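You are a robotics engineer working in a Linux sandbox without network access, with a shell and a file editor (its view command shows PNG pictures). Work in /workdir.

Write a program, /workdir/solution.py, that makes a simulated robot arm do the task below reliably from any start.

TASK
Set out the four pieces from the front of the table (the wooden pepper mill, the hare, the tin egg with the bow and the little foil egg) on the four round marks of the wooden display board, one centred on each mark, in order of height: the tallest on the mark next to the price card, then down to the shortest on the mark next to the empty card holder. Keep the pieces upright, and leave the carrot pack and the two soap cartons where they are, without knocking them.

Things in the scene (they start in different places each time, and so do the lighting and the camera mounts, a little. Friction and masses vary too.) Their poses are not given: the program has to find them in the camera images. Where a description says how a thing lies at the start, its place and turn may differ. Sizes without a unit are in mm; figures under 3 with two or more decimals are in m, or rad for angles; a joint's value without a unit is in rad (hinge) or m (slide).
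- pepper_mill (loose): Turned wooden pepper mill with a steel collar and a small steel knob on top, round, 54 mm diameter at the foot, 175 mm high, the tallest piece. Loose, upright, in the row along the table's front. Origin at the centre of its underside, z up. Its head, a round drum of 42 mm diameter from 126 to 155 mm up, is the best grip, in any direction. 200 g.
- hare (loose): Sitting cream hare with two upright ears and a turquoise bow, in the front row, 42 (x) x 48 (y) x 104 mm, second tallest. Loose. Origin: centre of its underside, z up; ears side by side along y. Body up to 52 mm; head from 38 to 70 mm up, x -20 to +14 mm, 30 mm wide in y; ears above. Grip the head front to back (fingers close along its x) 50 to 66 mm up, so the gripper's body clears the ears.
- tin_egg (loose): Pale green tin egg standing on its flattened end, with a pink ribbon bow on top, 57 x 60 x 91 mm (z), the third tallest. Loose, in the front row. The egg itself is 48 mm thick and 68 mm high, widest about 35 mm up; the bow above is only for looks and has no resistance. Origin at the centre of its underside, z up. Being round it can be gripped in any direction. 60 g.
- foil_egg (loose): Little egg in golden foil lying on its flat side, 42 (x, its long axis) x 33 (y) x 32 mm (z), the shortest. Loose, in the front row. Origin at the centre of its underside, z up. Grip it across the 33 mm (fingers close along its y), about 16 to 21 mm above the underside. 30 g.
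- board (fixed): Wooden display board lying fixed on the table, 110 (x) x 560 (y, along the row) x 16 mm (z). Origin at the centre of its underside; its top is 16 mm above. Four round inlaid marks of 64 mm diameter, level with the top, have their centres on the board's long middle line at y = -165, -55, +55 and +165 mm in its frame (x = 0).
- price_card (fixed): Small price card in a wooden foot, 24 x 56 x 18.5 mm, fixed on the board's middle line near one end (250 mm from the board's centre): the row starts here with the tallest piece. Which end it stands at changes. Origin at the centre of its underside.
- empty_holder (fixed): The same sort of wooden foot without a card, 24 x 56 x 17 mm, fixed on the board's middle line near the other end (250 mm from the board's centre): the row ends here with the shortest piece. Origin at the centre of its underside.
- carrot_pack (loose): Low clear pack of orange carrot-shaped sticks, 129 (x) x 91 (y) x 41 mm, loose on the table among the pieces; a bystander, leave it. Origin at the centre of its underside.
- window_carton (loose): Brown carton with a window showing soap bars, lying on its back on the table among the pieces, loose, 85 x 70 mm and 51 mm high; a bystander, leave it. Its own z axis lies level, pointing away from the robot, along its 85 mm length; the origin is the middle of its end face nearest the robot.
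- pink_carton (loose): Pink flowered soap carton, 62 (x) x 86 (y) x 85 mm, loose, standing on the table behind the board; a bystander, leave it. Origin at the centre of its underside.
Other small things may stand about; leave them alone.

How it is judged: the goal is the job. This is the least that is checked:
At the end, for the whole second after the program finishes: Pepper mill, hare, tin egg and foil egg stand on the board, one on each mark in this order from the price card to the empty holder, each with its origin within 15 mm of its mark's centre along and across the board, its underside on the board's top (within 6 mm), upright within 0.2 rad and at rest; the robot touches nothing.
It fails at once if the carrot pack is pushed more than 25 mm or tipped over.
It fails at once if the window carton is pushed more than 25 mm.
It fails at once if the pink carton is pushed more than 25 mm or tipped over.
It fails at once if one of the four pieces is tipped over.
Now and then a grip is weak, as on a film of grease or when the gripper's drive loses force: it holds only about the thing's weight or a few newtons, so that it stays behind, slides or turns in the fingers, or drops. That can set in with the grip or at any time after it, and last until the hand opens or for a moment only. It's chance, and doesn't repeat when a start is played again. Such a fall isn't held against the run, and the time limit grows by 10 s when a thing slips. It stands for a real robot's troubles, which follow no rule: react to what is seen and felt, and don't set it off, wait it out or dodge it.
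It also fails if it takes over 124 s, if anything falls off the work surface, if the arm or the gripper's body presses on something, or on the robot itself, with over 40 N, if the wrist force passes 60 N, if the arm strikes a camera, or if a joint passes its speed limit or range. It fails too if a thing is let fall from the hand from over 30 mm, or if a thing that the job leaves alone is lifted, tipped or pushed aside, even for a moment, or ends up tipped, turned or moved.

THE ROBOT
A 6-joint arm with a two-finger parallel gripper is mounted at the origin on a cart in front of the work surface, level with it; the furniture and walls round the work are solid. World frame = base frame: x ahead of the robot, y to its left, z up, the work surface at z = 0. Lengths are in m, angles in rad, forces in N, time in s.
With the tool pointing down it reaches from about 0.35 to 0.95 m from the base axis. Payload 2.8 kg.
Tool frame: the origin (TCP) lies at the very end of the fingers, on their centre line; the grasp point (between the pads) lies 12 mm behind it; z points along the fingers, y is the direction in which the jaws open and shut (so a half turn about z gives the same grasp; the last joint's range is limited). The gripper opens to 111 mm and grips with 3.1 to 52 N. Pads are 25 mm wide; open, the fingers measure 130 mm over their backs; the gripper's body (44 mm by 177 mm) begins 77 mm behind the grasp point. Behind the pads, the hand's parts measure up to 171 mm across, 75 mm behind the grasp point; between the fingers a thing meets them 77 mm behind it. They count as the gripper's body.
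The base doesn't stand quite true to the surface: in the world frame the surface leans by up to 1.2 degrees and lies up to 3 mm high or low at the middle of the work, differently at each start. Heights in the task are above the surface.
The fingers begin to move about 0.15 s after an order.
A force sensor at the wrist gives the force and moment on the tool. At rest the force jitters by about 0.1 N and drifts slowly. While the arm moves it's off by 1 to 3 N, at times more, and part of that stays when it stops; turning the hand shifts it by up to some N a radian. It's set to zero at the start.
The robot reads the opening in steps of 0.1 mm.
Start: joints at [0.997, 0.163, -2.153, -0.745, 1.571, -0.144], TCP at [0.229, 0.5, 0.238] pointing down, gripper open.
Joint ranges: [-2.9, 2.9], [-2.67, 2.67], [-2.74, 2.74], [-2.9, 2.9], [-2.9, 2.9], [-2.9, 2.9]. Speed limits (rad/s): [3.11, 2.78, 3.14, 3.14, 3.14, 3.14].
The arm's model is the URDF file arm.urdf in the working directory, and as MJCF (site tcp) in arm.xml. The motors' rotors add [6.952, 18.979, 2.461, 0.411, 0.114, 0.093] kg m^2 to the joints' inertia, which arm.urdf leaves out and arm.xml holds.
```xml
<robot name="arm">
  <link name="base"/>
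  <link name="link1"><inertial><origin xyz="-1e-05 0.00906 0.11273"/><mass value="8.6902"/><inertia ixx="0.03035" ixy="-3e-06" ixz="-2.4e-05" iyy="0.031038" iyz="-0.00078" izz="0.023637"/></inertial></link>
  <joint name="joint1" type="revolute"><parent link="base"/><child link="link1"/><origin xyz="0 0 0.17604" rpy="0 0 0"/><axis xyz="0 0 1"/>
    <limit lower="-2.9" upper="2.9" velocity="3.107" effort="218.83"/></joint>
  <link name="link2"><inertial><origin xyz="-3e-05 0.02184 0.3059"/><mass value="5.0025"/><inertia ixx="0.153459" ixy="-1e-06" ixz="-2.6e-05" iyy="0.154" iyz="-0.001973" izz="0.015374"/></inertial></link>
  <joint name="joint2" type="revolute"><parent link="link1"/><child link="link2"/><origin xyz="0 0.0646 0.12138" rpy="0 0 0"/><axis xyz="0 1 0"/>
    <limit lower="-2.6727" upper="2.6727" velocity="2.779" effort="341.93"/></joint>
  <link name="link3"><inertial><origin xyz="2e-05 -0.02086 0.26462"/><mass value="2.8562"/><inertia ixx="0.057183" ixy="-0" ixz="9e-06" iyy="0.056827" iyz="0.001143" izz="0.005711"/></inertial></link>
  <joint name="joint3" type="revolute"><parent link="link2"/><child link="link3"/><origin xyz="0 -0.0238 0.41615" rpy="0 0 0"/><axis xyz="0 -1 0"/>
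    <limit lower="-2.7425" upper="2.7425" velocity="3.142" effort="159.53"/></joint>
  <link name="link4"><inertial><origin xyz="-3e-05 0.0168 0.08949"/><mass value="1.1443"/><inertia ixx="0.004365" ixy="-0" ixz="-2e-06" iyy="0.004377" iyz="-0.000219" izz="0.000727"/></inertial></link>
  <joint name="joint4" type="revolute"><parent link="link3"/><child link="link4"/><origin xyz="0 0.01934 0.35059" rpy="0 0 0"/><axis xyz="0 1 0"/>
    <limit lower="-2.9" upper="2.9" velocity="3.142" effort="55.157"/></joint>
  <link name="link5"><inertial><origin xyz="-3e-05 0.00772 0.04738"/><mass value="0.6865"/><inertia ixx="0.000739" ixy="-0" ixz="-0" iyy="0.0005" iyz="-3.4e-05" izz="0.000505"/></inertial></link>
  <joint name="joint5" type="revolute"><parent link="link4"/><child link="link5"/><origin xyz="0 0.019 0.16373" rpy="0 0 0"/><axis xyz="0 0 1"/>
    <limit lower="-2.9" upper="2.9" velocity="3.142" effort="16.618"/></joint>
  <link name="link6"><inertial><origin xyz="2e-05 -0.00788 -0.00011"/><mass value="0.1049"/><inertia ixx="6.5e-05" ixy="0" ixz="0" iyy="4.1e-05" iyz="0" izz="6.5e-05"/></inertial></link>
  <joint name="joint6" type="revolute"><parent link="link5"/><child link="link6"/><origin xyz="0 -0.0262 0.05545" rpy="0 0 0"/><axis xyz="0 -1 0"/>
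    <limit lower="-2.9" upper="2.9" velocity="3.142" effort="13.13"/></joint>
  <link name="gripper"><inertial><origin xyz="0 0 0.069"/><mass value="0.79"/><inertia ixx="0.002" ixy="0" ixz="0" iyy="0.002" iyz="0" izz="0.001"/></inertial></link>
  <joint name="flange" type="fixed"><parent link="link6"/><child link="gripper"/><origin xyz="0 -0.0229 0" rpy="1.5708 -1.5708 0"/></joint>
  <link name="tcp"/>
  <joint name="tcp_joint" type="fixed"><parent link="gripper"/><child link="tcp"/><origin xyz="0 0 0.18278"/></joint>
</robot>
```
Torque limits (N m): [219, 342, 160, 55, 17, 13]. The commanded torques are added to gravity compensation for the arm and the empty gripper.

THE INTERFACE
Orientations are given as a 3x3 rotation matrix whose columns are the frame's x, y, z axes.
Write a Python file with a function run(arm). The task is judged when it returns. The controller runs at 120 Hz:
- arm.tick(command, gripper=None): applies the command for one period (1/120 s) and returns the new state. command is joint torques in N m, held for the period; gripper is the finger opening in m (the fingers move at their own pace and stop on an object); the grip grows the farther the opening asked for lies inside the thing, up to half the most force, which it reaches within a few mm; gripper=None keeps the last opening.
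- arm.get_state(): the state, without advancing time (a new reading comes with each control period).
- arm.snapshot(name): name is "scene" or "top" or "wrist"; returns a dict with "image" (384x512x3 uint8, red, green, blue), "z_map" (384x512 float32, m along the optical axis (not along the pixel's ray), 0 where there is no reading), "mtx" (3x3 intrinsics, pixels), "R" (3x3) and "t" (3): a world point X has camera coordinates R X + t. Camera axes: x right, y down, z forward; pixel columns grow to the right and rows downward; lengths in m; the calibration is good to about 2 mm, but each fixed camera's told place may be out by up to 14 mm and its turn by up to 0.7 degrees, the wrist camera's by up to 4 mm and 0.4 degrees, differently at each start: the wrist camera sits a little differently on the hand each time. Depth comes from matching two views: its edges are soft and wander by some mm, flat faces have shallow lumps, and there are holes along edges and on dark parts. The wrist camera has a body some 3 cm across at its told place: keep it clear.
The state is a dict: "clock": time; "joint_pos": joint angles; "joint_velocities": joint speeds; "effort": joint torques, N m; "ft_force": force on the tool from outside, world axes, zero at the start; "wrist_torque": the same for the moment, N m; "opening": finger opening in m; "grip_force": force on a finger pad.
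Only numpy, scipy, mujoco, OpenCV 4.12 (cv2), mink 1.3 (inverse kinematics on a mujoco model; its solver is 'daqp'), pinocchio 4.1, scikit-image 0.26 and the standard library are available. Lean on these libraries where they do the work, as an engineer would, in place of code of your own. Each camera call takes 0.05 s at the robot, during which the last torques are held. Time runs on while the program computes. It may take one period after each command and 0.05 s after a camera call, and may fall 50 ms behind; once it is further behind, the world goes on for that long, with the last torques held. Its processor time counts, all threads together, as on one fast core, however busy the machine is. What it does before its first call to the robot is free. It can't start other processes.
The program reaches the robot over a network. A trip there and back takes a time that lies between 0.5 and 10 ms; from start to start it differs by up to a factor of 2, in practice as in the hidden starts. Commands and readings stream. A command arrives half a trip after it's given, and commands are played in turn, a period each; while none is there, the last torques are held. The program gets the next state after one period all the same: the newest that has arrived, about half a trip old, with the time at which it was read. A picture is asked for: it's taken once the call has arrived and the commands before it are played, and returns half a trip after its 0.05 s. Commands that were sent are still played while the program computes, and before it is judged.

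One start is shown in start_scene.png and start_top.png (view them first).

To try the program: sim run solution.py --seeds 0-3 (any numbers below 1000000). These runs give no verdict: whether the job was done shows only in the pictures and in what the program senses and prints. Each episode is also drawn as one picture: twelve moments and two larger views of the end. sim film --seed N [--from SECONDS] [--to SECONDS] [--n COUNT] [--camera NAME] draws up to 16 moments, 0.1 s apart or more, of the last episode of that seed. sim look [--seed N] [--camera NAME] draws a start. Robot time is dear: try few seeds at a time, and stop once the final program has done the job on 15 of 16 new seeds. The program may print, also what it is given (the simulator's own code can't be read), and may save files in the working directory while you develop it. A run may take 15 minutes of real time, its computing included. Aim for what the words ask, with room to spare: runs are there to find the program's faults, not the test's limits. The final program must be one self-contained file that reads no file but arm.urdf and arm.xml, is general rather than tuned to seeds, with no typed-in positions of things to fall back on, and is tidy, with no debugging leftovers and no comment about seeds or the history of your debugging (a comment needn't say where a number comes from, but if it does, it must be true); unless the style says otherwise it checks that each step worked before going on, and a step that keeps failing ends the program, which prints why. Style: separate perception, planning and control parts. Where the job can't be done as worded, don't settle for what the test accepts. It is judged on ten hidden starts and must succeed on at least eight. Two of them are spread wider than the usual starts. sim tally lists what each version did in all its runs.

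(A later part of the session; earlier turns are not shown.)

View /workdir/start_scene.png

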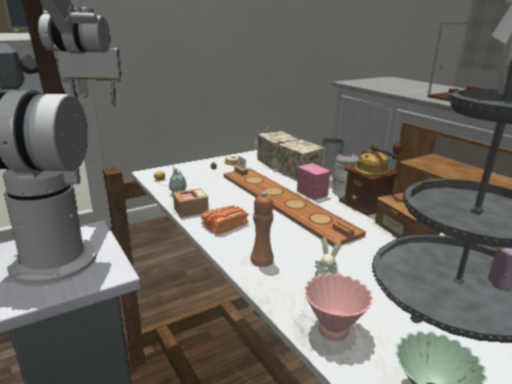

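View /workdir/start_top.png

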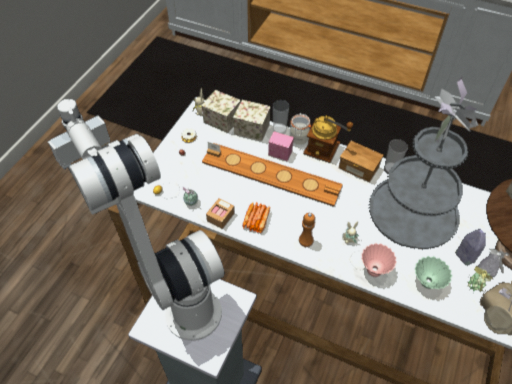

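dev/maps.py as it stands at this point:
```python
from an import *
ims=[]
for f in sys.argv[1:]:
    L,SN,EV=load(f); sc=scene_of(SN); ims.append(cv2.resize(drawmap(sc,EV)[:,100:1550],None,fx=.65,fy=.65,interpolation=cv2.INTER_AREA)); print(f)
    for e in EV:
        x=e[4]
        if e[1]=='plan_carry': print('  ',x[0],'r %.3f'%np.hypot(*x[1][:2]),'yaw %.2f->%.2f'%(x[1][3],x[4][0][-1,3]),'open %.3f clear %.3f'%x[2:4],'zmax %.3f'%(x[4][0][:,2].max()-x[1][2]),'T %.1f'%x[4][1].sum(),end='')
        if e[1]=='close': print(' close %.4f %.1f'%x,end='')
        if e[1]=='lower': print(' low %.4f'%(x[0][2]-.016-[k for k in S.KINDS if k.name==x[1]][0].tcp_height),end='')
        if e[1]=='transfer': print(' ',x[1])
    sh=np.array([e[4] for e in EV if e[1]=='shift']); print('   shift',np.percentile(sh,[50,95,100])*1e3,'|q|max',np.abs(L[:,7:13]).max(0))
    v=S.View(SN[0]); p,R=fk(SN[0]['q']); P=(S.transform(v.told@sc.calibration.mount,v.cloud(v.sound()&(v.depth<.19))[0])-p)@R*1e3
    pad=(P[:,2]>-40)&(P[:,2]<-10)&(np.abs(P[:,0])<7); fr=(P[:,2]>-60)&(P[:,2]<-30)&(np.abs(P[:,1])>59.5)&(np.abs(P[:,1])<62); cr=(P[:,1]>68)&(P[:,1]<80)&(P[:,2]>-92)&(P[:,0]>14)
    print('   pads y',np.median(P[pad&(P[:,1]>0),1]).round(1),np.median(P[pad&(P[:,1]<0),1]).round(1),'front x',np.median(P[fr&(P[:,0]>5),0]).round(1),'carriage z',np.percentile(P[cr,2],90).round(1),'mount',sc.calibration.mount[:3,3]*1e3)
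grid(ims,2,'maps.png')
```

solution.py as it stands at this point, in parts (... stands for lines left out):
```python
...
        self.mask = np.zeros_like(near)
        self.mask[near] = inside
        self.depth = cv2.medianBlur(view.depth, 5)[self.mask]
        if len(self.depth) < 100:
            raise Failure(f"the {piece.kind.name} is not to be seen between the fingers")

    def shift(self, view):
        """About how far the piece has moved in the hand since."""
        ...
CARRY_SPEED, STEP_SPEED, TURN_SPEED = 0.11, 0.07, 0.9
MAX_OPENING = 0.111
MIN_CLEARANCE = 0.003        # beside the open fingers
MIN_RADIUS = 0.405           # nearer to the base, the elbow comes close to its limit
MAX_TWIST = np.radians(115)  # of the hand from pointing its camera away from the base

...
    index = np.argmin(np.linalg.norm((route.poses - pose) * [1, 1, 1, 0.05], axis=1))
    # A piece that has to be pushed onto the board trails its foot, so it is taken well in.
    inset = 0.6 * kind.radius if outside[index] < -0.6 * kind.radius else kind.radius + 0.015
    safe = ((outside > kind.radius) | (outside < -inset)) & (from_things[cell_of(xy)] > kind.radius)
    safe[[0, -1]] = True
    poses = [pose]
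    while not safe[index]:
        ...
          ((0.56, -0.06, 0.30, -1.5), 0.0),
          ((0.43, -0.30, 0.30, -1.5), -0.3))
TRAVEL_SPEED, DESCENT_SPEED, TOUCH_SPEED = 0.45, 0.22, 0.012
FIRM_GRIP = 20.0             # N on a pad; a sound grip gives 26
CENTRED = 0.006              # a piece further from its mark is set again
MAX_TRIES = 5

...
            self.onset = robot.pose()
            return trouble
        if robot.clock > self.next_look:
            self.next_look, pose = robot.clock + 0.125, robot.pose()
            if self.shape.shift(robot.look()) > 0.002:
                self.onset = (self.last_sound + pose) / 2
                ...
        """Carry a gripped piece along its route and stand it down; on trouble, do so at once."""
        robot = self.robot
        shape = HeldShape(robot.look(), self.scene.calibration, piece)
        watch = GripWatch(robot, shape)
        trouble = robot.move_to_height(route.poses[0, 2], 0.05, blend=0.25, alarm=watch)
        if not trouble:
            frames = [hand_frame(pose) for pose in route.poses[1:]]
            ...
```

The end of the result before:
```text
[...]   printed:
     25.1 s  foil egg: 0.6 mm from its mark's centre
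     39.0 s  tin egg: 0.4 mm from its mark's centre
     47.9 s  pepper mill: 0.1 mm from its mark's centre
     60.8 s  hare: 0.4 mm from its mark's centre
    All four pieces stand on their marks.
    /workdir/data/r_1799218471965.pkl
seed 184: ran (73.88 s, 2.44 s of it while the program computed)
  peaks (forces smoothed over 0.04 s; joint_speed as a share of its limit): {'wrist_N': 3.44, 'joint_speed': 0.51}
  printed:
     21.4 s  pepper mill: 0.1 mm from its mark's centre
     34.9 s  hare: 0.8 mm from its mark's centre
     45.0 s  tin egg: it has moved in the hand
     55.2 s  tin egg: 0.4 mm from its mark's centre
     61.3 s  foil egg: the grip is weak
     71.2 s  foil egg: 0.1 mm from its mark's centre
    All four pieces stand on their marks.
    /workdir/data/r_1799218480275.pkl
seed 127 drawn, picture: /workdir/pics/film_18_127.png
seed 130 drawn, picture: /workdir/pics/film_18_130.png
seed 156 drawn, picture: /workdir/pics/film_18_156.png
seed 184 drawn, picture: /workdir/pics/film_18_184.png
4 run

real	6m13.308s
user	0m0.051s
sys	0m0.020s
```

```bash
cd /workdir; python dev/maps.py data/r_1799218512898.pkl data/r_1799218523788.pkl data/r_1799218471965.pkl data/r_1799218480275.pkl; python dev/an.py data/r_1799218480275.pkl 38 45 >/dev/null; cp pics/an.png pics/an5.png; python dev/an.py data/r_1799218512898.pkl 26 32 > /dev/null; python -c "
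import cv2,numpy as np
a=cv2.imread('pics/an5.png');b=cv2.imread('pics/an.png');cv2.imwrite('pics/an2.png',np.vstack([a[:270],a[540:1350],b[:270],b[540:1350]]))"
```

View /workdir/pics/maps.png

View /workdir/pics/an2.png

```text
data/r_1799218512898.pkl
   pepper mill r 0.541 yaw 1.47->1.47 open 0.066 clear 0.050 zmax 0.024 T 6.7 close 0.0415 26.0 low -0.0001  None
   hare r 0.465 yaw -1.75->-1.75 open 0.058 clear 0.050 zmax 0.024 T 1.5 close 0.0323 19.5 low -0.0160  the grip is weak
   hare r 0.466 yaw -1.74->-1.74 open 0.058 clear 0.050 zmax 0.024 T 1.4 close 0.0323 26.0 low -0.0002  None
   tin egg r 0.542 yaw -1.68->-1.68 open 0.072 clear 0.021 zmax 0.024 T 4.6 close 0.0468 26.0 low -0.0003  None
   foil egg r 0.490 yaw 0.53->1.37 open 0.057 clear 0.042 zmax 0.024 T 2.7 close 0.0306 26.0 low -0.0002  None
   shift [0.2567 0.3168 0.3218] |q|max [0.9966 0.8122 2.6645 1.8886 2.0117 2.0745]
   pads y 55.9 -54.9 front x 12.6 carriage z -84.3 mount [ 0.0523 -2.7382 -1.6106]
data/r_1799218523788.pkl
   pepper mill r 0.439 yaw -1.47->-1.47 open 0.066 clear 0.050 zmax 0.024 T 2.9 close 0.0414 26.0 low -0.0002  None
   hare r 0.541 yaw 1.94->1.73 open 0.058 clear 0.050 zmax 0.024 T 7.5 close 0.0322 26.0 low -0.0001  None
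   tin egg r 0.430 yaw 1.68->1.68 open 0.072 clear 0.050 zmax 0.024 T 4.0 close 0.0465 26.0 low -0.0002  None
   foil egg r 0.520 yaw -0.51->-1.35 open 0.057 clear 0.029 zmax 0.024 T 2.6 close 0.0308 26.0 low -0.0003  None
   shift [0.2667 0.3214 0.3281] |q|max [0.9966 0.8319 2.6884 1.9605 2.0118 1.9567]
   pads y 55.5 -55.1 front x 12.6 carriage z -83.8 mount [ 1.5347 -1.6977 -1.1397]
data/r_1799218471965.pkl
   foil egg r 0.448 yaw -0.91->-1.54 open 0.057 clear 0.027 zmax 0.024 T 3.2 close 0.0307 26.0 low -0.0003  None
   tin egg r 0.604 yaw 1.57->1.36 open 0.072 clear 0.047 zmax 0.024 T 5.4 close 0.0468 26.0 low -0.0003  None
   pepper mill r 0.456 yaw 1.57->1.57 open 0.066 clear 0.050 zmax 0.024 T 2.0 close 0.0415 26.0 low -0.0003  None
   hare r 0.540 yaw -1.14->-1.56 open 0.058 clear 0.040 zmax 0.024 T 4.6 close 0.0323 26.0 low -0.0004  None
   shift [0.2751 0.2973 0.304 ] |q|max [0.9966 0.847  2.5731 1.8072 2.0117 1.7467]
   pads y 55.9 -55.1 front x 12.7 carriage z -84.3 mount [-1.692  -2.6027 -1.1214]
data/r_1799218480275.pkl
   pepper mill r 0.652 yaw 1.57->1.57 open 0.066 clear 0.050 zmax 0.024 T 3.2 close 0.0415 26.0 low -0.0000  None
   hare r 0.448 yaw -0.30->-1.56 open 0.058 clear 0.050 zmax 0.024 T 5.4 close 0.0323 26.0 low -0.0005  None
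   tin egg r 0.541 yaw -1.47->-1.47 open 0.072 clear 0.050 zmax 0.024 T 4.7 close 0.0467 26.0 low -0.0155  it has moved in the hand
   tin egg r 0.472 yaw -1.47->-1.47 open 0.072 clear 0.050 zmax 0.024 T 3.5 close 0.0466 26.0 low -0.0003  None
   foil egg r 0.504 yaw -0.91->-1.54 open 0.057 clear 0.035 zmax 0.024 T 3.2 close 0.0307 14.6 low -0.0160  the grip is weak
   foil egg r 0.503 yaw -0.99->-1.41 open 0.057 clear 0.037 zmax 0.024 T 2.9 close 0.0307 26.0 low -0.0002  None
   shift [0.2774 0.3067 2.789 ] |q|max [0.9966 0.8434 2.5709 1.6819 2.0117 1.5794]
   pads y 55.8 -55.0 front x 12.6 carriage z -83.9 mount [3.4196 0.2353 0.7136]
```

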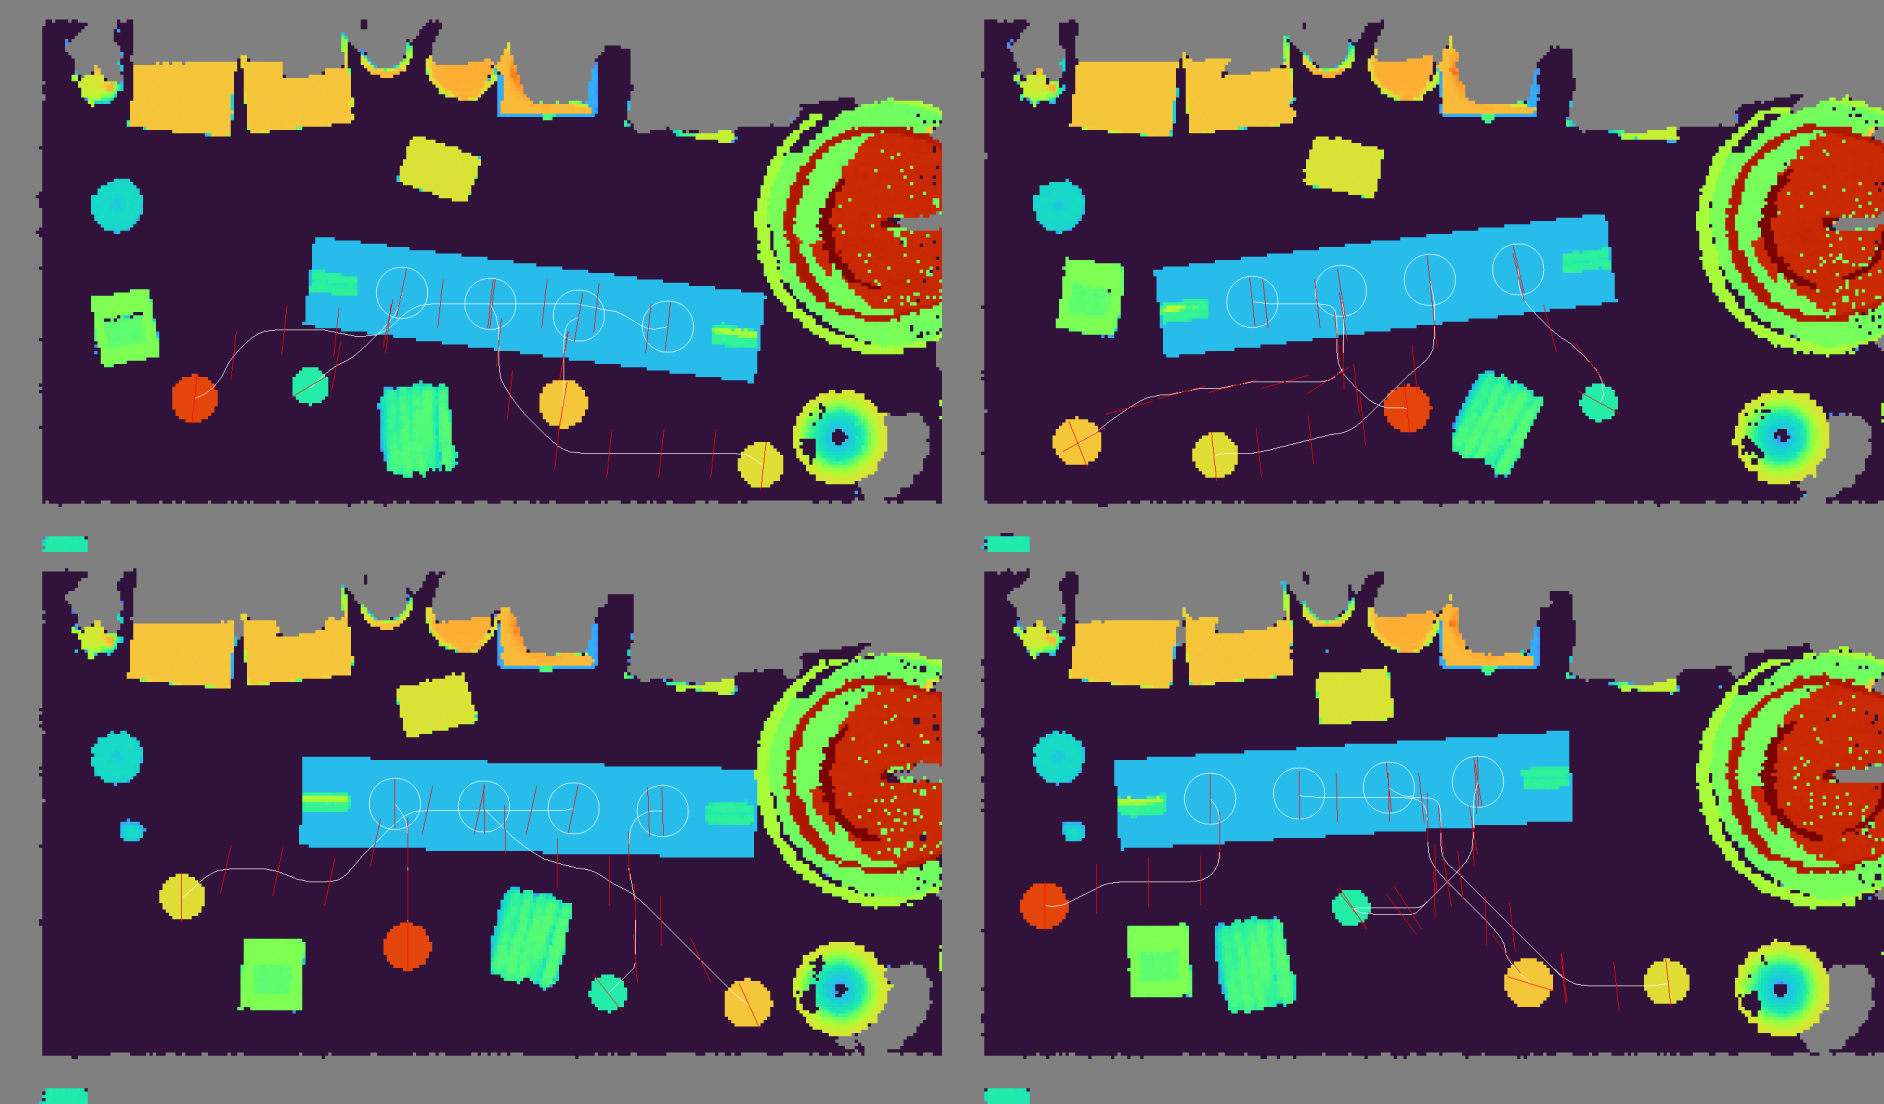

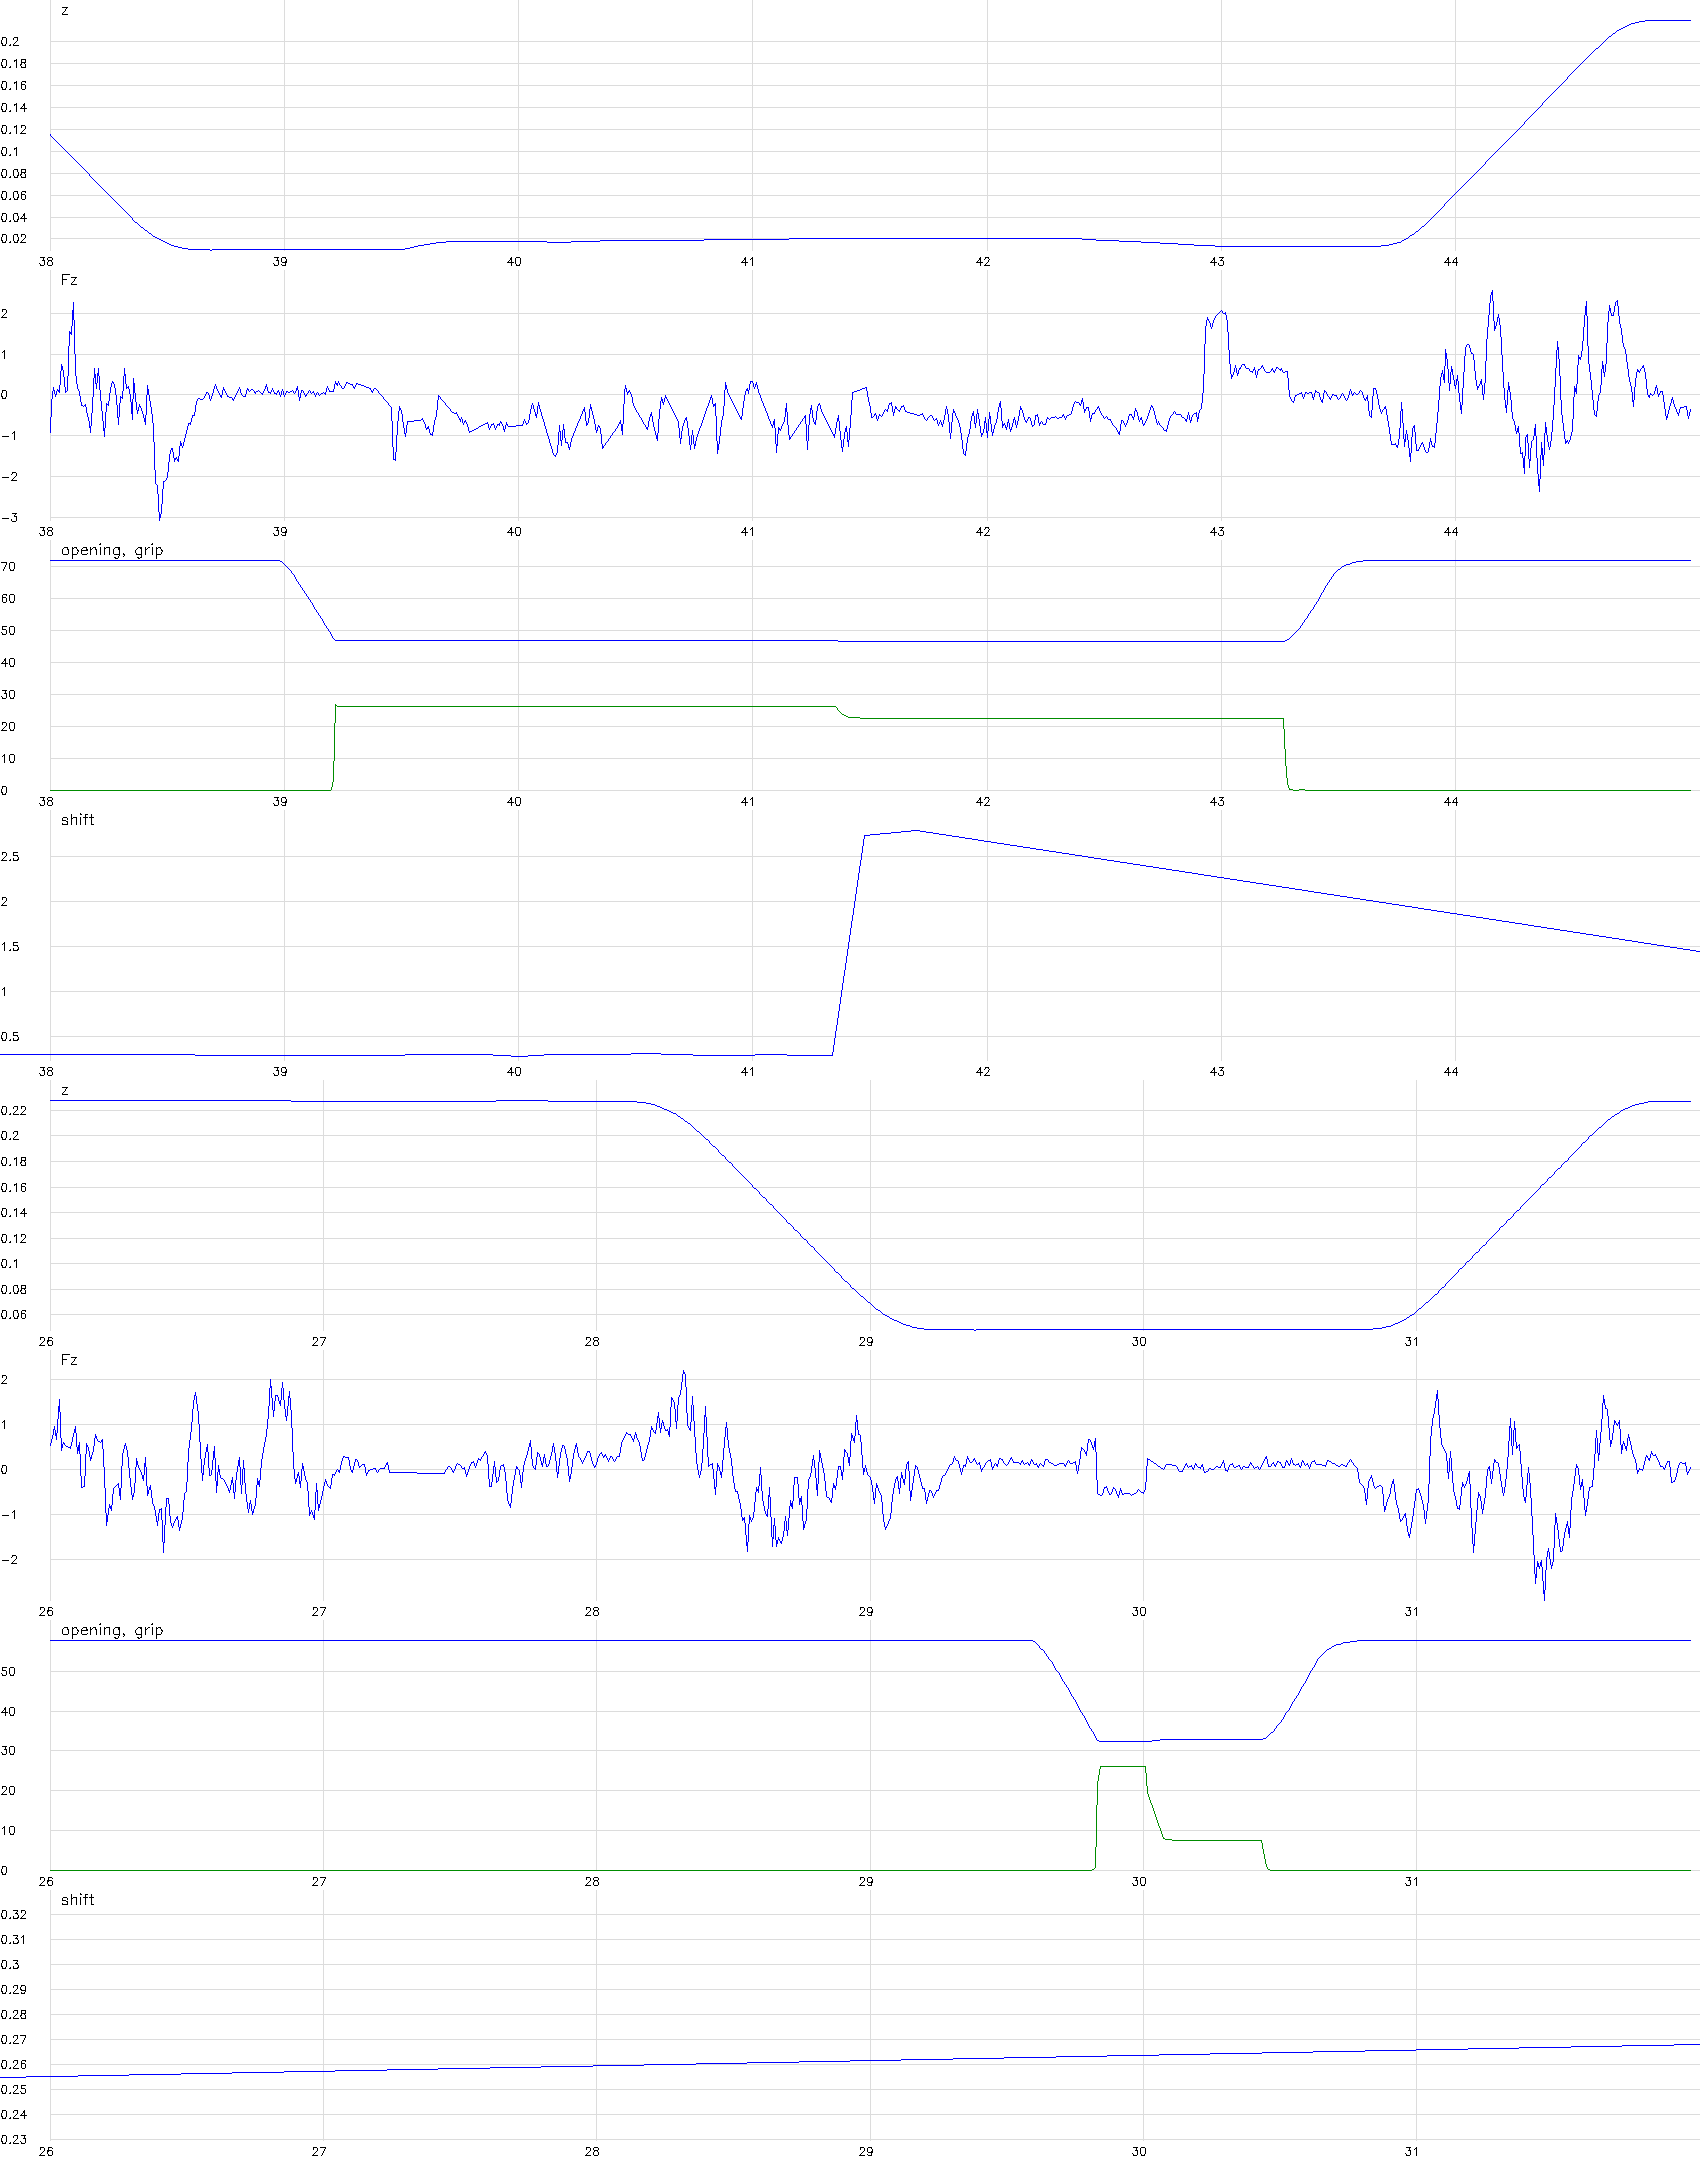

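```bash
cd /workdir; python - <<'E'
s=open('solution.py').read()
def rep(a,b):
    global s
    assert s.count(a)==1,(s.count(a),a)
    s=s.replace(a,b)
rep("FIRM_GRIP = 20.0 ","FIRM_GRIP = 24.0 ")
rep("robot.clock + 0.125, robot.pose()","robot.clock + LOOK_INTERVAL, robot.pose()")
rep("CENTRED = 0.006 ","LOOK_INTERVAL = 0.17         # s between pictures of a carried piece\nCENTRED = 0.006 ")
rep("MIN_RADIUS = 0.405 ","MIN_RADIUS = 0.415 ")
rep('''    safe = ((outside > kind.radius) | (outside < -inset)) & (from_things[cell_of(xy)] > kind.radius)
''','''    # Fingers that reach below the board's top need room beside it.
    offset = kind.radius + (0.018 if kind.tcp_height < BOARD_TOP else 0.0)
    safe = ((outside > offset) | (outside < -inset)) & (from_things[cell_of(xy)] > kind.radius)
''')
rep('''        if len(self.depth) < 100:
            raise Failure(f"the {piece.kind.name} is not to be seen between the fingers")
''','''        self.seen = len(self.depth) >= 100
''')
rep('''        watch = GripWatch(robot, shape)
''','''        if not shape.seen:
            return "it is not to be seen between the fingers"
        watch = GripWatch(robot, shape)
''')
open('solution.py','w').write(s)
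E
cat solution.py; awk 'length>104{print FILENAME": "FNR": "length}' solution.py
```

```text
"""Set out four pieces on the marks of a display board, tallest next to the price card.

Perception  surveys the table with the wrist camera, calibrates that camera on the board's
            marks, builds a height map and finds the pieces in it.
Planning    chooses the hand's turn for each grip and a low route round the other things.
Control     turns routes into joint trajectories and tracks them with joint torques.
Task        strings these together and checks each step.

Lengths are in m, angles in rad. Unless said otherwise, places are in the table frame: the
world frame levelled so that the work surface is z = 0. A hand pose is (x, y, z, yaw) of the
TCP, with the fingers pointing straight down and the tool's x axis at the angle yaw.
"""
import copy
from dataclasses import dataclass, replace
from functools import cache
from itertools import permutations

import cv2
import mink
import mujoco
import numpy as np
from scipy import ndimage, sparse
from scipy.optimize import least_squares
from scipy.sparse.csgraph import dijkstra
from scipy.spatial.transform import Rotation, Slerp

cv2.setNumThreads(1)


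class Failure(Exception):
    """A step could not be done; the message says why."""


# ======================================================================================
# What is known of the things
# ======================================================================================

@dataclass(frozen=True)
class Kind:
    name: str
    height: float
    radius: float        # of the footprint
    tcp_height: float    # of the finger tips above the underside, when gripped
    width: float         # between the pads, when gripped
    cross_width: float   # the same when gripped crosswise; equal to width if it is round
    band: tuple          # heights between which the gripped part is fitted
    core: float          # there it looks like an ellipsoid with its centre at this height ...
    axes: tuple          # ... and these half axes (along the pads, along the jaws, up)


MILL = Kind("pepper mill", 0.175, 0.027, 0.128, 0.042, 0.042,
            (0.128, 0.162), 0.149, (0.021, 0.021, 0.017))
HARE = Kind("hare", 0.104, 0.028, 0.046, 0.034, 0.030,
            (0.055, 0.069), 0.054, (0.015, 0.017, 0.016))
TIN_EGG = Kind("tin egg", 0.091, 0.026, 0.018, 0.048, 0.048,
               (0.034, 0.062), 0.026, (0.026, 0.026, 0.043))
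FOIL_EGG = Kind("foil egg", 0.032, 0.021, 0.005, 0.033, 0.042,
                (0.016, 0.036), 0.017, (0.0205, 0.0155, 0.015))
KINDS = (MILL, HARE, TIN_EGG, FOIL_EGG)
HARE_HEAD_OFFSET = 0.003     # the head's centre lies this far in front of the hare's origin

BOARD_WIDTH, BOARD_LENGTH, BOARD_TOP = 0.110, 0.560, 0.016
MARK_OFFSETS = np.array([-0.165, -0.055, 0.055, 0.165])
MARK_RADIUS = 0.032
HOLDER_OFFSET = 0.250


@dataclass(frozen=True)
class Piece:
    kind: Kind
    origin: np.ndarray   # (x, y) of the centre of the underside
    grip: np.ndarray     # (x, y) of the centre of the gripped part
    ground: float        # height of what it stands on
    yaw: float           # a hand yaw that fits it


@dataclass(frozen=True)
class Board:
    centre: np.ndarray
    angle: float         # direction of its length

    def point(self, along):
        return self.centre + np.multiply.outer(along, unit(self.angle))

    def outside(self, xy):
        """Signed distance of points from the board's outline, negative on the board."""
        local = (np.asarray(xy) - self.centre) @ turn(self.angle)
        return box_distance(local, (BOARD_LENGTH / 2, BOARD_WIDTH / 2))

    def behind(self, xy):
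        """How far points lie behind the board's middle line, seen from the robot."""
        across = unit(self.angle + np.pi / 2)
        return (np.asarray(xy) - self.centre) @ across * np.sign(across[0])

    def ground(self, xy):
        return np.where(self.outside(xy) < 0, BOARD_TOP, 0.0)


def unit(angle):
    return np.array([np.cos(angle), np.sin(angle)])


def turn(angle):
    return np.column_stack([unit(angle), unit(angle + np.pi / 2)])


def wrap(angle):
    return (angle + np.pi) % (2 * np.pi) - np.pi


def box_distance(xy, half_size):
    """Signed distance of points from a rectangle about the origin."""
    dx, dy = np.abs(xy[..., 0]) - half_size[0], np.abs(xy[..., 1]) - half_size[1]
    return np.hypot(np.maximum(dx, 0), np.maximum(dy, 0)) + np.minimum(np.maximum(dx, dy), 0)


def rigid(rotation, translation):
    frame = np.eye(4)
    frame[:3, :3], frame[:3, 3] = rotation, translation
    return frame


def transform(frame, points):
    return points @ frame[:3, :3].T + frame[:3, 3]


def hand_frame(pose, roll=0.0):
    """The tool frame of a hand pose; roll swings the fingers about the world's x axis."""
    rotation = Rotation.from_euler("xzx", [np.pi, pose[3], roll])
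    return rigid(rotation.as_matrix(), pose[:3])


# ======================================================================================
# Perception
# ======================================================================================

CELL = 0.004
MAP_LOW, MAP_SHAPE = np.array([0.26, -0.70]), (170, 330)     # covers the arm's reach ahead
MAP_XY = MAP_LOW + CELL * (np.stack(np.indices(MAP_SHAPE), axis=-1) + 0.5)
HAND_DEPTH = 0.19            # whatever is nearer to the wrist camera is the hand or in it


def cell_of(xy):
    index = np.floor((np.asarray(xy) - MAP_LOW) / CELL).astype(int)
    index = np.clip(index, 0, np.array(MAP_SHAPE) - 1)
    return index[..., 0], index[..., 1]


class View:
    """One picture from the wrist camera."""

    def __init__(self, snapshot):
        self.image, self.depth, self.mtx = snapshot["image"], snapshot["z_map"], snapshot["mtx"]
        self.told = np.linalg.inv(rigid(snapshot["R"], snapshot["t"]))

    def rays(self, u, v):
        k = self.mtx
        return np.stack([(u - k[0, 2]) / k[0, 0], (v - k[1, 2]) / k[1, 1], np.ones_like(u)], -1)

    def pixels(self, points):
        return (points @ self.mtx.T)[..., :2] / points[..., 2:]

    def sound(self):
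        """Mask of the depth readings that do not lie on a blurred edge."""
        small, large = np.ones((3, 3), np.uint8), np.ones((7, 7), np.uint8)
        filled = np.where(self.depth > 0, self.depth, np.float32(9))
        smooth = cv2.dilate(self.depth, small) - cv2.erode(filled, small) < 0.03 * self.depth
        just_behind_an_edge = cv2.erode(filled, large) < 0.85 * self.depth
        return (self.depth > 0) & smooth & ~just_behind_an_edge

    def cloud(self, mask):
        """Points in the camera frame, and their colours."""
        v, u = np.nonzero(mask)
        return self.rays(u, v) * self.depth[v, u, None], self.image[v, u]

    def scenery(self):
        return self.cloud(self.sound() & (self.depth > HAND_DEPTH) & (self.depth < 1.0))


@dataclass(frozen=True)
class Calibration:
    mount: np.ndarray    # the true camera frame in the told one
    table: np.ndarray    # the table frame in the world

    @staticmethod
    def from_vector(x):
        """x: the camera's turn (3) and shift (3), the table's lean (2) and height."""
        return Calibration(rigid(Rotation.from_rotvec(x[:3]).as_matrix(), x[3:6]),
                           rigid(Rotation.from_rotvec([x[6], x[7], 0]).as_matrix(), [0, 0, x[8]]))

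    def camera(self, view):
        """The camera frame of a view, in the table frame."""
        return np.linalg.inv(self.table) @ view.told @ self.mount

    def cloud(self, views):
        """Points in the table frame that lie over the map, and their colours."""
        points, colours = [], []
        for view in views:
            seen, colour = view.scenery()
            seen = transform(self.camera(view), seen)
            low, high = MAP_LOW, MAP_LOW + CELL * np.array(MAP_SHAPE)
            keep = ((seen[:, 0] > low[0]) & (seen[:, 0] < high[0]) & (seen[:, 1] > low[1])
                    & (seen[:, 1] < high[1]) & (seen[:, 2] > -0.02))
            points.append(seen[keep])
            colours.append(colour[keep])
        return np.concatenate(points), np.concatenate(colours)


def height_map(points):
    """Height of the top in each cell, NaN where nothing was seen. Lone points are dropped."""
    cells = np.ravel_multi_index(cell_of(points[:, :2]), MAP_SHAPE)
    heights = points[:, 2]
    raised = np.flatnonzero(heights > 0.024)
    voxels = np.floor(points[raised] / 0.008).astype(np.int64) @ [1 << 20, 1 << 10, 1]
    _, which, counts = np.unique(voxels, return_inverse=True, return_counts=True)
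    keep = np.ones(len(points), bool)
    keep[raised[counts[which] < 4]] = False
    top = np.full(MAP_SHAPE[0] * MAP_SHAPE[1], -np.inf)
    np.maximum.at(top, cells[keep], heights[keep])
    return np.where(np.isfinite(top), top, np.nan).reshape(MAP_SHAPE)


def mean_heights(points):
    cells = np.ravel_multi_index(cell_of(points[:, :2]), MAP_SHAPE)
    size = MAP_SHAPE[0] * MAP_SHAPE[1]
    counts = np.maximum(np.bincount(cells, minlength=size), 1)
    return (np.bincount(cells, points[:, 2], size) / counts).reshape(MAP_SHAPE)


def is_grey(colours):
    return np.ptp(colours, axis=1) < 0.28 * colours.max(axis=1)


def bare_table_points(view):
    """A sample of the points that may be bare table: grey, near z = 0. Camera frame."""
    sample = np.zeros(view.depth.shape, bool)
    sample[4::12, 4::12] = True
    points, colours = view.cloud(sample & view.sound() & (view.depth < 0.7))
    return points[is_grey(colours) & (np.abs(transform(view.told, points)[:, 2]) < 0.025)]


def find_board(heights):
    level = (np.abs(heights - BOARD_TOP) < 0.007).astype(np.uint8)
    level = cv2.morphologyEx(level, cv2.MORPH_CLOSE, np.ones((3, 3), np.uint8))
    labels, count = ndimage.label(ndimage.binary_opening(level, np.ones((5, 5))))
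    if count == 0:
        raise Failure("the board is not to be seen")
    largest = labels == 1 + np.argmax(np.bincount(labels.ravel())[1:])
    centre, size, degrees = cv2.minAreaRect(MAP_XY[largest].astype(np.float32))
    if abs(max(size) - BOARD_LENGTH) > 0.03 or abs(min(size) - BOARD_WIDTH) > 0.02:
        raise Failure("nothing on the table has the board's size")
    return Board(np.array(centre), np.radians(degrees + (0 if size[0] > size[1] else 90)))


def sight_mark(view, camera, guess):
    """The ray through the centre of the mark near guess, or None if it is not in plain view."""
    step, half, search = 0.001, 52, 12
    offsets = step * (np.stack(np.indices((2 * half + 1,) * 2), axis=-1) - half)
    radius = np.linalg.norm(offsets, axis=-1)
    to_camera = np.linalg.inv(camera)
    patch = transform(to_camera, np.dstack([guess + offsets, np.full(radius.shape, BOARD_TOP)]))
    uv = view.pixels(patch).astype(np.float32)
    depth = cv2.remap(view.depth, uv, None, cv2.INTER_NEAREST)
    if np.mean(np.abs(depth - patch[..., 2])[radius < MARK_RADIUS + 0.008] < 0.01) < 0.95:
        return None
    green = np.log1p(cv2.remap(view.image[..., 1], uv, None, cv2.INTER_LINEAR).astype(np.float32))
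    dark_lines = cv2.morphologyEx(green, cv2.MORPH_BLACKHAT, np.ones((9, 9), np.uint8))
    ring = np.exp(-0.5 * ((radius - MARK_RADIUS) / 0.002) ** 2)[search:-search, search:-search]
    score = cv2.matchTemplate(dark_lines, ring.astype(np.float32), cv2.TM_CCOEFF_NORMED)
    if score.max() < 0.4:
        return None
    peak = np.array(ndimage.center_of_mass(np.maximum(score - 0.7 * score.max(), 0)))
    centre = transform(to_camera, np.append(guess + step * (peak - search), BOARD_TOP))
    return centre / centre[2]


def calibrate(views):
    """Fit the camera's mount, the table's plane and the board's place to all the views."""
    samples = [bare_table_points(view) for view in views]

    def table_heights(calibration):
        return np.concatenate([transform(calibration.camera(view), points)[:, 2]
                               for view, points in zip(views, samples)])

    def levelled(plane):
        return Calibration.from_vector(np.append(np.zeros(6), plane))

    plane = least_squares(lambda p: table_heights(levelled(p)), np.zeros(3),
                          loss="cauchy", f_scale=0.003, x_scale=0.01).x
    rough = levelled(plane)
    board = find_board(height_map(rough.cloud(views)[0]))
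    sightings = [(view, offset, ray) for view in views for offset in MARK_OFFSETS
                 if (ray := sight_mark(view, rough.camera(view), board.point(offset))) is not None]
    if len(sightings) < 5:
        raise Failure("the board's marks are not to be seen")

    def mark_misses(x):
        calibration, fitted, misses = Calibration.from_vector(x), Board(x[9:11], x[11]), []
        for view, offset, ray in sightings:
            camera = calibration.camera(view)
            eye, direction = camera[:3, 3], camera[:3, :3] @ ray
            hit = eye + direction * (BOARD_TOP - eye[2]) / direction[2]
            misses.append(hit[:2] - fitted.point(offset))
        return np.concatenate(misses)

    def residuals(x):
        return np.concatenate([table_heights(Calibration.from_vector(x)) / 0.004,
                               mark_misses(x) / 0.0007, x[:3] / 0.01, x[3:6] / 0.006])

    start = np.concatenate([np.zeros(6), plane, board.centre, [board.angle]])
    x = least_squares(residuals, start, loss="soft_l1", x_scale=0.01, ftol=1e-5).x
    if np.median(np.abs(mark_misses(x))) > 0.002:
        raise Failure("the views do not agree on where the marks are")
    return Calibration.from_vector(x), Board(x[9:11], x[11])


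def marks_from_card(board, calibration, views):
    """The marks' centres, starting at the end where a grey card stands up from its foot."""
    counts = np.zeros(2)
    for view in views:
        # The card is thin and seen from above, so readings on edges count too.
        points, colours = view.cloud(view.depth > HAND_DEPTH)
        points = transform(calibration.camera(view), points)
        level = (points[:, 2] > BOARD_TOP + 0.022) & (points[:, 2] < BOARD_TOP + 0.07)
        local = (points[level][is_grey(colours[level]), :2] - board.centre) @ turn(board.angle)
        counts += [np.sum(box_distance(local - [end, 0], (0.025, 0.012)) < 0)
                   for end in (-HOLDER_OFFSET, HOLDER_OFFSET)]
    if counts.max() < 10 + 3 * counts.min():
        raise Failure("cannot tell at which end the price card stands")
    return board.point(MARK_OFFSETS if counts[0] > counts[1] else -MARK_OFFSETS)


def long_axis(xy):
    direction = np.linalg.eigh(np.cov(xy.T))[1][:, 1]
    return np.arctan2(direction[1], direction[0])


def has_colour_of(kind, colours):
    red, green, blue = np.median(colours / (colours.sum(axis=1, keepdims=True) + 1.0), axis=0)
    return {MILL: red > 1.1 * green,
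            HARE: 0.9 * green < red < 1.35 * green,
            TIN_EGG: red < 1.03 * green,
            FOIL_EGG: red < 1.6 * green and green > 1.25 * blue}[kind]


def fit_piece(kind, points, colours, near, board):
    """Fit an upright piece to the points round near. Returns it and its misfit, or None."""
    ground = float(board.ground(near))
    away = np.hypot(points[:, 0] - near[0], points[:, 1] - near[1])
< truncated lines 350-778 >
        self.configuration.update(self.target)
        tcp = self.configuration.get_transform_frame_to_world("tcp", "site")
        return np.linalg.inv(self.table) @ tcp.as_matrix()

    def pose(self):
        frame = self.frame()
        yaw = np.arctan2(frame[1, 0], frame[0, 0])
        azimuth = np.arctan2(frame[1, 3], frame[0, 3])
        return np.append(frame[:3, 3], azimuth + wrap(yaw - azimuth))

    def solve(self, frames):
        """Joint angles along a row of tool frames, starting from the present target."""
        self.configuration.update(self.target)
        joints = [self.target]
        for frame in frames:
            self.tcp_task.set_target(mink.SE3.from_matrix(self.table @ frame))
            for _ in range(20):
                if np.abs(self.tcp_task.compute_error(self.configuration)).max() < 5e-5:
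                    break
                step = mink.solve_ik(self.configuration, [self.tcp_task], 1.0, "daqp", 1e-8, limits=[])
                self.configuration.integrate_inplace(step, 1.0)
            else:
                raise Failure(f"the arm cannot reach {frame[:3, 3].round(3)}")
            if np.any(np.abs(self.configuration.q) > self.model.jnt_range[:, 1] - 0.01):
                raise Failure(f"reaching {frame[:3, 3].round(3)} would pass a joint's range")
            joints.append(self.configuration.q)
        return np.array(joints)

    def send(self, torque):
        self.state = self.arm.tick(torque, self.opening)
        self.force += 0.3 * (self.state["ft_force"] - self.force)
        self.slow_force += 0.04 * (self.state["ft_force"] - self.slow_force)

    def servo(self, position, velocity, velocity_ahead, acceleration):
        """One control period of tracking."""
        self.target = position
        error = position - self.state["joint_pos"]
        self.integral = np.clip(0.99 * self.integral + INTEGRAL * PERIOD * error, -1.0, 1.0)
        self.data.qpos[:], self.data.qvel[:] = self.state["joint_pos"], velocity_ahead
        self.data.qacc[:] = (acceleration + STIFFNESS * error + self.integral
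                             + DAMPING * (velocity - self.state["joint_velocities"]))
        mujoco.mj_inverse(self.model, self.data)
        sliding = np.clip((velocity_ahead + 8.0 * error) / 0.003, -1, 1)
        self.send(self.data.qfrc_inverse + 0.95 * DRY_FRICTION * sliding
                  + VISCOUS_FRICTION * velocity_ahead)

    def hold(self, duration):
        """Stand still. Ends without torque, as friction holds the arm while the program thinks."""
        still, end = np.zeros(6), self.clock + duration
        while self.clock < end:
            self.servo(self.target, still, still, still)
        self.send(still)

    def follow(self, frames, durations, blend=0.4, alarm=None, braking=0.1):
        """Move through tool frames. If alarm() gives a reason, brake and return that reason."""
        joints = self.solve(frames)
        durations = np.maximum(durations, np.abs(np.diff(joints, axis=0)).max(axis=1) / JOINT_SPEED)
        knots = np.append(0, np.cumsum(np.maximum(durations, 1e-3)))
        times = np.arange(-blend, knots[-1] + blend + PERIOD, PERIOD)
        window = np.hanning(round(blend / PERIOD))
        q = np.column_stack([np.convolve(np.interp(times, knots, column), window / window.sum(), "valid")
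                             for column in joints.T])
        v = np.gradient(q, PERIOD, axis=0)
        a = np.gradient(v, PERIOD, axis=0)

        def at(table, time):
            i, share = divmod(min(time / PERIOD, len(table) - 1.001), 1)
            return (1 - share) * table[int(i)] + share * table[int(i) + 1]

        self.hold(0.01)
        time, rate, reason = 0.0, 1.0, None
        while rate > 0 and time < len(q) * PERIOD:
            before, ahead = self.clock, time + rate * LEAD
            slowing = 1 / braking if reason else 0.0
            self.servo(at(q, time), rate * at(v, time), rate * at(v, ahead),
                       rate ** 2 * at(a, ahead) - slowing * at(v, ahead))
            if alarm and not reason:
                reason = alarm()
            time += rate * (self.clock - before)
            rate -= slowing * (self.clock - before)
        self.hold(0.06)
        if np.abs(self.target - self.state["joint_pos"]).max() > 0.02:
            raise Failure("the arm does not follow its commands")
        return reason

    def move(self, goals, speed, **options):
        """Move in straight lines through tool frames."""
        frames, durations, start = [], [], self.frame()
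        for goal in goals:
            rotations = Rotation.from_matrix([start[:3, :3], goal[:3, :3]])
            length = np.linalg.norm(goal[:3, 3] - start[:3, 3])
            angle = (rotations[0].inv() * rotations[1]).magnitude()
            count = 1 + int(max(length / 0.02, angle / 0.15))
            shares = np.linspace(0, 1, count + 1)[1:]
            for share, rotation in zip(shares, Slerp([0, 1], rotations)(shares).as_matrix()):
                frames.append(rigid(rotation, (1 - share) * start[:3, 3] + share * goal[:3, 3]))
                durations.append(length / count / speed)
            start = goal
        return self.follow(frames, durations, **options)

    def move_hand(self, poses, speed, **options):
        """Move in straight lines through hand poses, the yaw never going the other way round."""
        goals, start = [], self.pose()
        for pose in poses:
            goals += [hand_frame((start + pose) / 2), hand_frame(pose)]
            start = pose
        return self.move(goals, speed, **options)

    def move_to_height(self, height, speed, **options):
        pose = self.pose()
        pose[2] = height
        return self.move([hand_frame(pose)], speed, **options)

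    def pushed_up(self, limit):
        """An alarm for the upward force on the hand growing by more than limit."""
        rest = self.force[2]
        return lambda: "contact" if self.force[2] - rest > limit else None

    def jolted(self):
        """An alarm for a sudden force on the hand from any side."""
        return "contact" if np.linalg.norm(self.force - self.slow_force) > 5.0 else None

    def open_to(self, opening):
        self.opening, end = opening, self.clock + 1.5
        while abs(self.state["opening"] - opening) > 0.002:
            if self.clock > end:
                raise Failure("the fingers do not reach their opening")
            self.hold(0.02)

    def close(self):
        """Grip as hard as the gripper can, and wait until the fingers have stopped."""
        self.opening, end = 0.0, self.clock + 1.5
        self.hold(0.3)
        while self.clock < end:
            before = self.state["opening"]
            self.hold(0.08)
            if abs(self.state["opening"] - before) < 0.0003:
                break

    def look(self):
        view = View(self.arm.snapshot("wrist"))
        self.state = self.arm.get_state()
        return view


# ======================================================================================
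# Task
# ======================================================================================

# Hand poses and rolls that show the wrist camera the arm's reach from several sides.
SURVEY = (((0.41, 0.32, 0.30, 1.5), 0.15),
          ((0.56, 0.35, 0.30, 1.5), 0.15),
          ((0.56, 0.08, 0.30, 1.5), 0.0),
          ((0.55, -0.05, 0.38, 0.0), -0.75),
          ((0.55, -0.08, 0.32, 0.0), 0.5),
          ((0.56, -0.06, 0.30, -1.5), 0.0),
          ((0.43, -0.30, 0.30, -1.5), -0.3))
TRAVEL_SPEED, DESCENT_SPEED, TOUCH_SPEED = 0.45, 0.22, 0.012
FIRM_GRIP = 24.0             # N on a pad; a sound grip gives 26
LOOK_INTERVAL = 0.17         # s between pictures of a carried piece
CENTRED = 0.006              # a piece further from its mark is set again
MAX_TRIES = 5


class GripWatch:
    """An alarm for a piece that slips or a grip that weakens."""

    def __init__(self, robot, shape):
        self.robot, self.shape = robot, shape
        self.width = robot.state["opening"]
        self.next_look = 0.0
        self.last_sound = robot.pose()           # where the last picture showed it unmoved
        self.onset = None                        # about where the trouble began

    def felt(self):
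        if abs(self.robot.state["opening"] - self.width) > 0.002:
            return "it has slipped between the fingers"
        if self.robot.state["grip_force"] < FIRM_GRIP:
            return "the grip is weak"
        return self.robot.jolted()

    def __call__(self):
        robot = self.robot
        if trouble := self.felt():
            self.onset = robot.pose()
            return trouble
        if robot.clock > self.next_look:
            self.next_look, pose = robot.clock + LOOK_INTERVAL, robot.pose()
            if self.shape.shift(robot.look()) > 0.002:
                self.onset = (self.last_sound + pose) / 2
                return "it has moved in the hand"
            self.last_sound = pose
        return None


class Job:
    def __init__(self, robot):
        self.robot = robot
        views = []
        for pose, roll in SURVEY:
            robot.move([hand_frame(np.array(pose), roll)], TRAVEL_SPEED)
            views.append(robot.look())
        self.scene = Scene(views)
        robot.table = self.scene.calibration.table

    def say(self, text):
        print(f"{self.robot.clock:5.1f} s  {text}")

    def miss(self, piece):
        return np.linalg.norm(piece.origin - self.scene.marks[piece.kind])

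    def go_above(self, pose):
        self.robot.move_hand(plan_transit(self.scene, self.robot.pose(), pose), TRAVEL_SPEED)

    def locate(self, kind):
        """Find a piece under the hand; if it is not seen, let it settle and look from elsewhere."""
        centre = self.robot.pose()
        turned = centre - [0, 0, 0, np.copysign(np.pi / 2, twist(centre, centre[3]))]
        for pose in (None, centre + [0, 0, 0.04, 0], turned + [0, 0, 0.04, 0]):
            if pose is not None:
                self.robot.move_hand([pose], TRAVEL_SPEED)
            piece = self.scene.update(kind, self.robot.look(), centre[:2])
            if piece is not None:
                return piece
        raise Failure(f"the {kind.name} is not to be seen standing upright")

    def approach(self, kind):
        """Go above a piece and take a close look at it."""
        grasp = plan_grasp(self.scene, self.scene.pieces[kind])
        self.robot.opening = grasp.opening
        self.go_above(grasp.pose)
        return self.locate(kind)

    def grip(self, grasp):
        """Come down and close the fingers. Returns what went wrong, if anything."""
        robot = self.robot
        robot.opening = grasp.opening
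        self.go_above(grasp.pose)
        robot.open_to(grasp.opening)
        if robot.move_to_height(grasp.pose[2], DESCENT_SPEED, blend=0.5,
                                alarm=robot.pushed_up(8.0), braking=0.04):
            return "the hand met something on the way down"
        robot.close()
        if abs(robot.state["opening"] - grasp.width) > 0.01:
            return "the fingers have not closed on it"
        return None

    def carry(self, piece, grasp, route):
        """Carry a gripped piece along its route and stand it down; on trouble, do so at once."""
        robot = self.robot
        shape = HeldShape(robot.look(), self.scene.calibration, piece)
        if not shape.seen:
            return "it is not to be seen between the fingers"
        watch = GripWatch(robot, shape)
        trouble = robot.move_to_height(route.poses[0, 2], 0.05, blend=0.25, alarm=watch)
        if not trouble:
            frames = [hand_frame(pose) for pose in route.poses[1:]]
            trouble = robot.follow(frames, route.durations, alarm=watch)
            if trouble and robot.state["opening"] > grasp.width / 2:
                # A piece that slid to the ground has been dragged aslant; going back rights it.
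                clears_board = shape.shift(robot.look()) < CARRY_GAP + 0.005
                refuge = plan_refuge(self.scene, piece.kind, route, watch.onset, onward=clears_board)
                refuge[:, 2] = np.maximum(refuge[:, 2], robot.pose()[2])
                robot.move_hand(refuge, STEP_SPEED, blend=0.2, alarm=robot.jolted, braking=0.04)
        if robot.state["opening"] > grasp.width / 2:
            self.lower(piece.kind)
        return trouble

    def lower(self, kind):
        """Bring the hand down until the piece in it stands."""
        robot = self.robot
        standing = self.scene.board.ground(robot.pose()[:2]) + kind.tcp_height
        if robot.pose()[2] < standing + 0.001:
            return
        if robot.pose()[2] > standing + 0.012:
            if robot.move_to_height(standing + 0.008, 0.025, blend=0.2, alarm=robot.pushed_up(3.0),
                                    braking=0.02):
                return
        robot.move_to_height(standing - 0.001, TOUCH_SPEED, blend=0.15, alarm=robot.pushed_up(2.5),
                             braking=0.02)

    def transfer(self, piece):
        """One try at bringing a piece to its mark. Returns what went wrong, if anything."""
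        grasp = plan_grasp(self.scene, piece)
        route = plan_carry(self.scene, piece, grasp)
        trouble = self.grip(grasp) or self.carry(piece, grasp, route)
        self.robot.open_to(plan_release(self.scene, piece.kind, self.robot.pose(), grasp.width))
        self.robot.move_to_height(TRAVEL_HEIGHT, DESCENT_SPEED)
        return trouble

    def set_out(self, kind):
        piece, tries = self.approach(kind), 0
        while self.miss(piece) > CENTRED:
            if tries == MAX_TRIES:
                raise Failure(f"the {kind.name} is not on its mark after {tries} tries")
            tries += 1
            if trouble := self.transfer(piece):
                self.say(f"{kind.name}: {trouble}")
            piece = self.locate(kind)
        self.say(f"{kind.name}: {1000 * self.miss(piece):.1f} mm from its mark's centre")

    def review(self):
        """Look at the whole board. Returns the kinds not seen standing on their marks."""
        self.robot.opening = MAX_OPENING
        self.robot.move_hand([np.append(self.scene.board.centre - [0.04, 0], [0.3, 0.0])], TRAVEL_SPEED)
        view = self.robot.look()
        pieces = {kind: self.scene.update(kind, view, self.scene.marks[kind]) for kind in KINDS}
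        return [kind for kind, piece in pieces.items() if piece is None or self.miss(piece) > CENTRED]

    def run(self):
        for kind in plan_order(self.scene):
            self.set_out(kind)
        for kind in self.review():
            self.say(f"{kind.name}: in doubt at the last check")
            self.set_out(kind)


def run(arm):
    robot = Robot(arm)
    try:
        Job(robot).run()
        print("All four pieces stand on their marks.")
    except Failure as failure:
        print(f"Stopped: {failure}.")
    robot.hold(0.1)
solution.py: 447: 106
solution.py: 465: 105
solution.py: 839: 105
```

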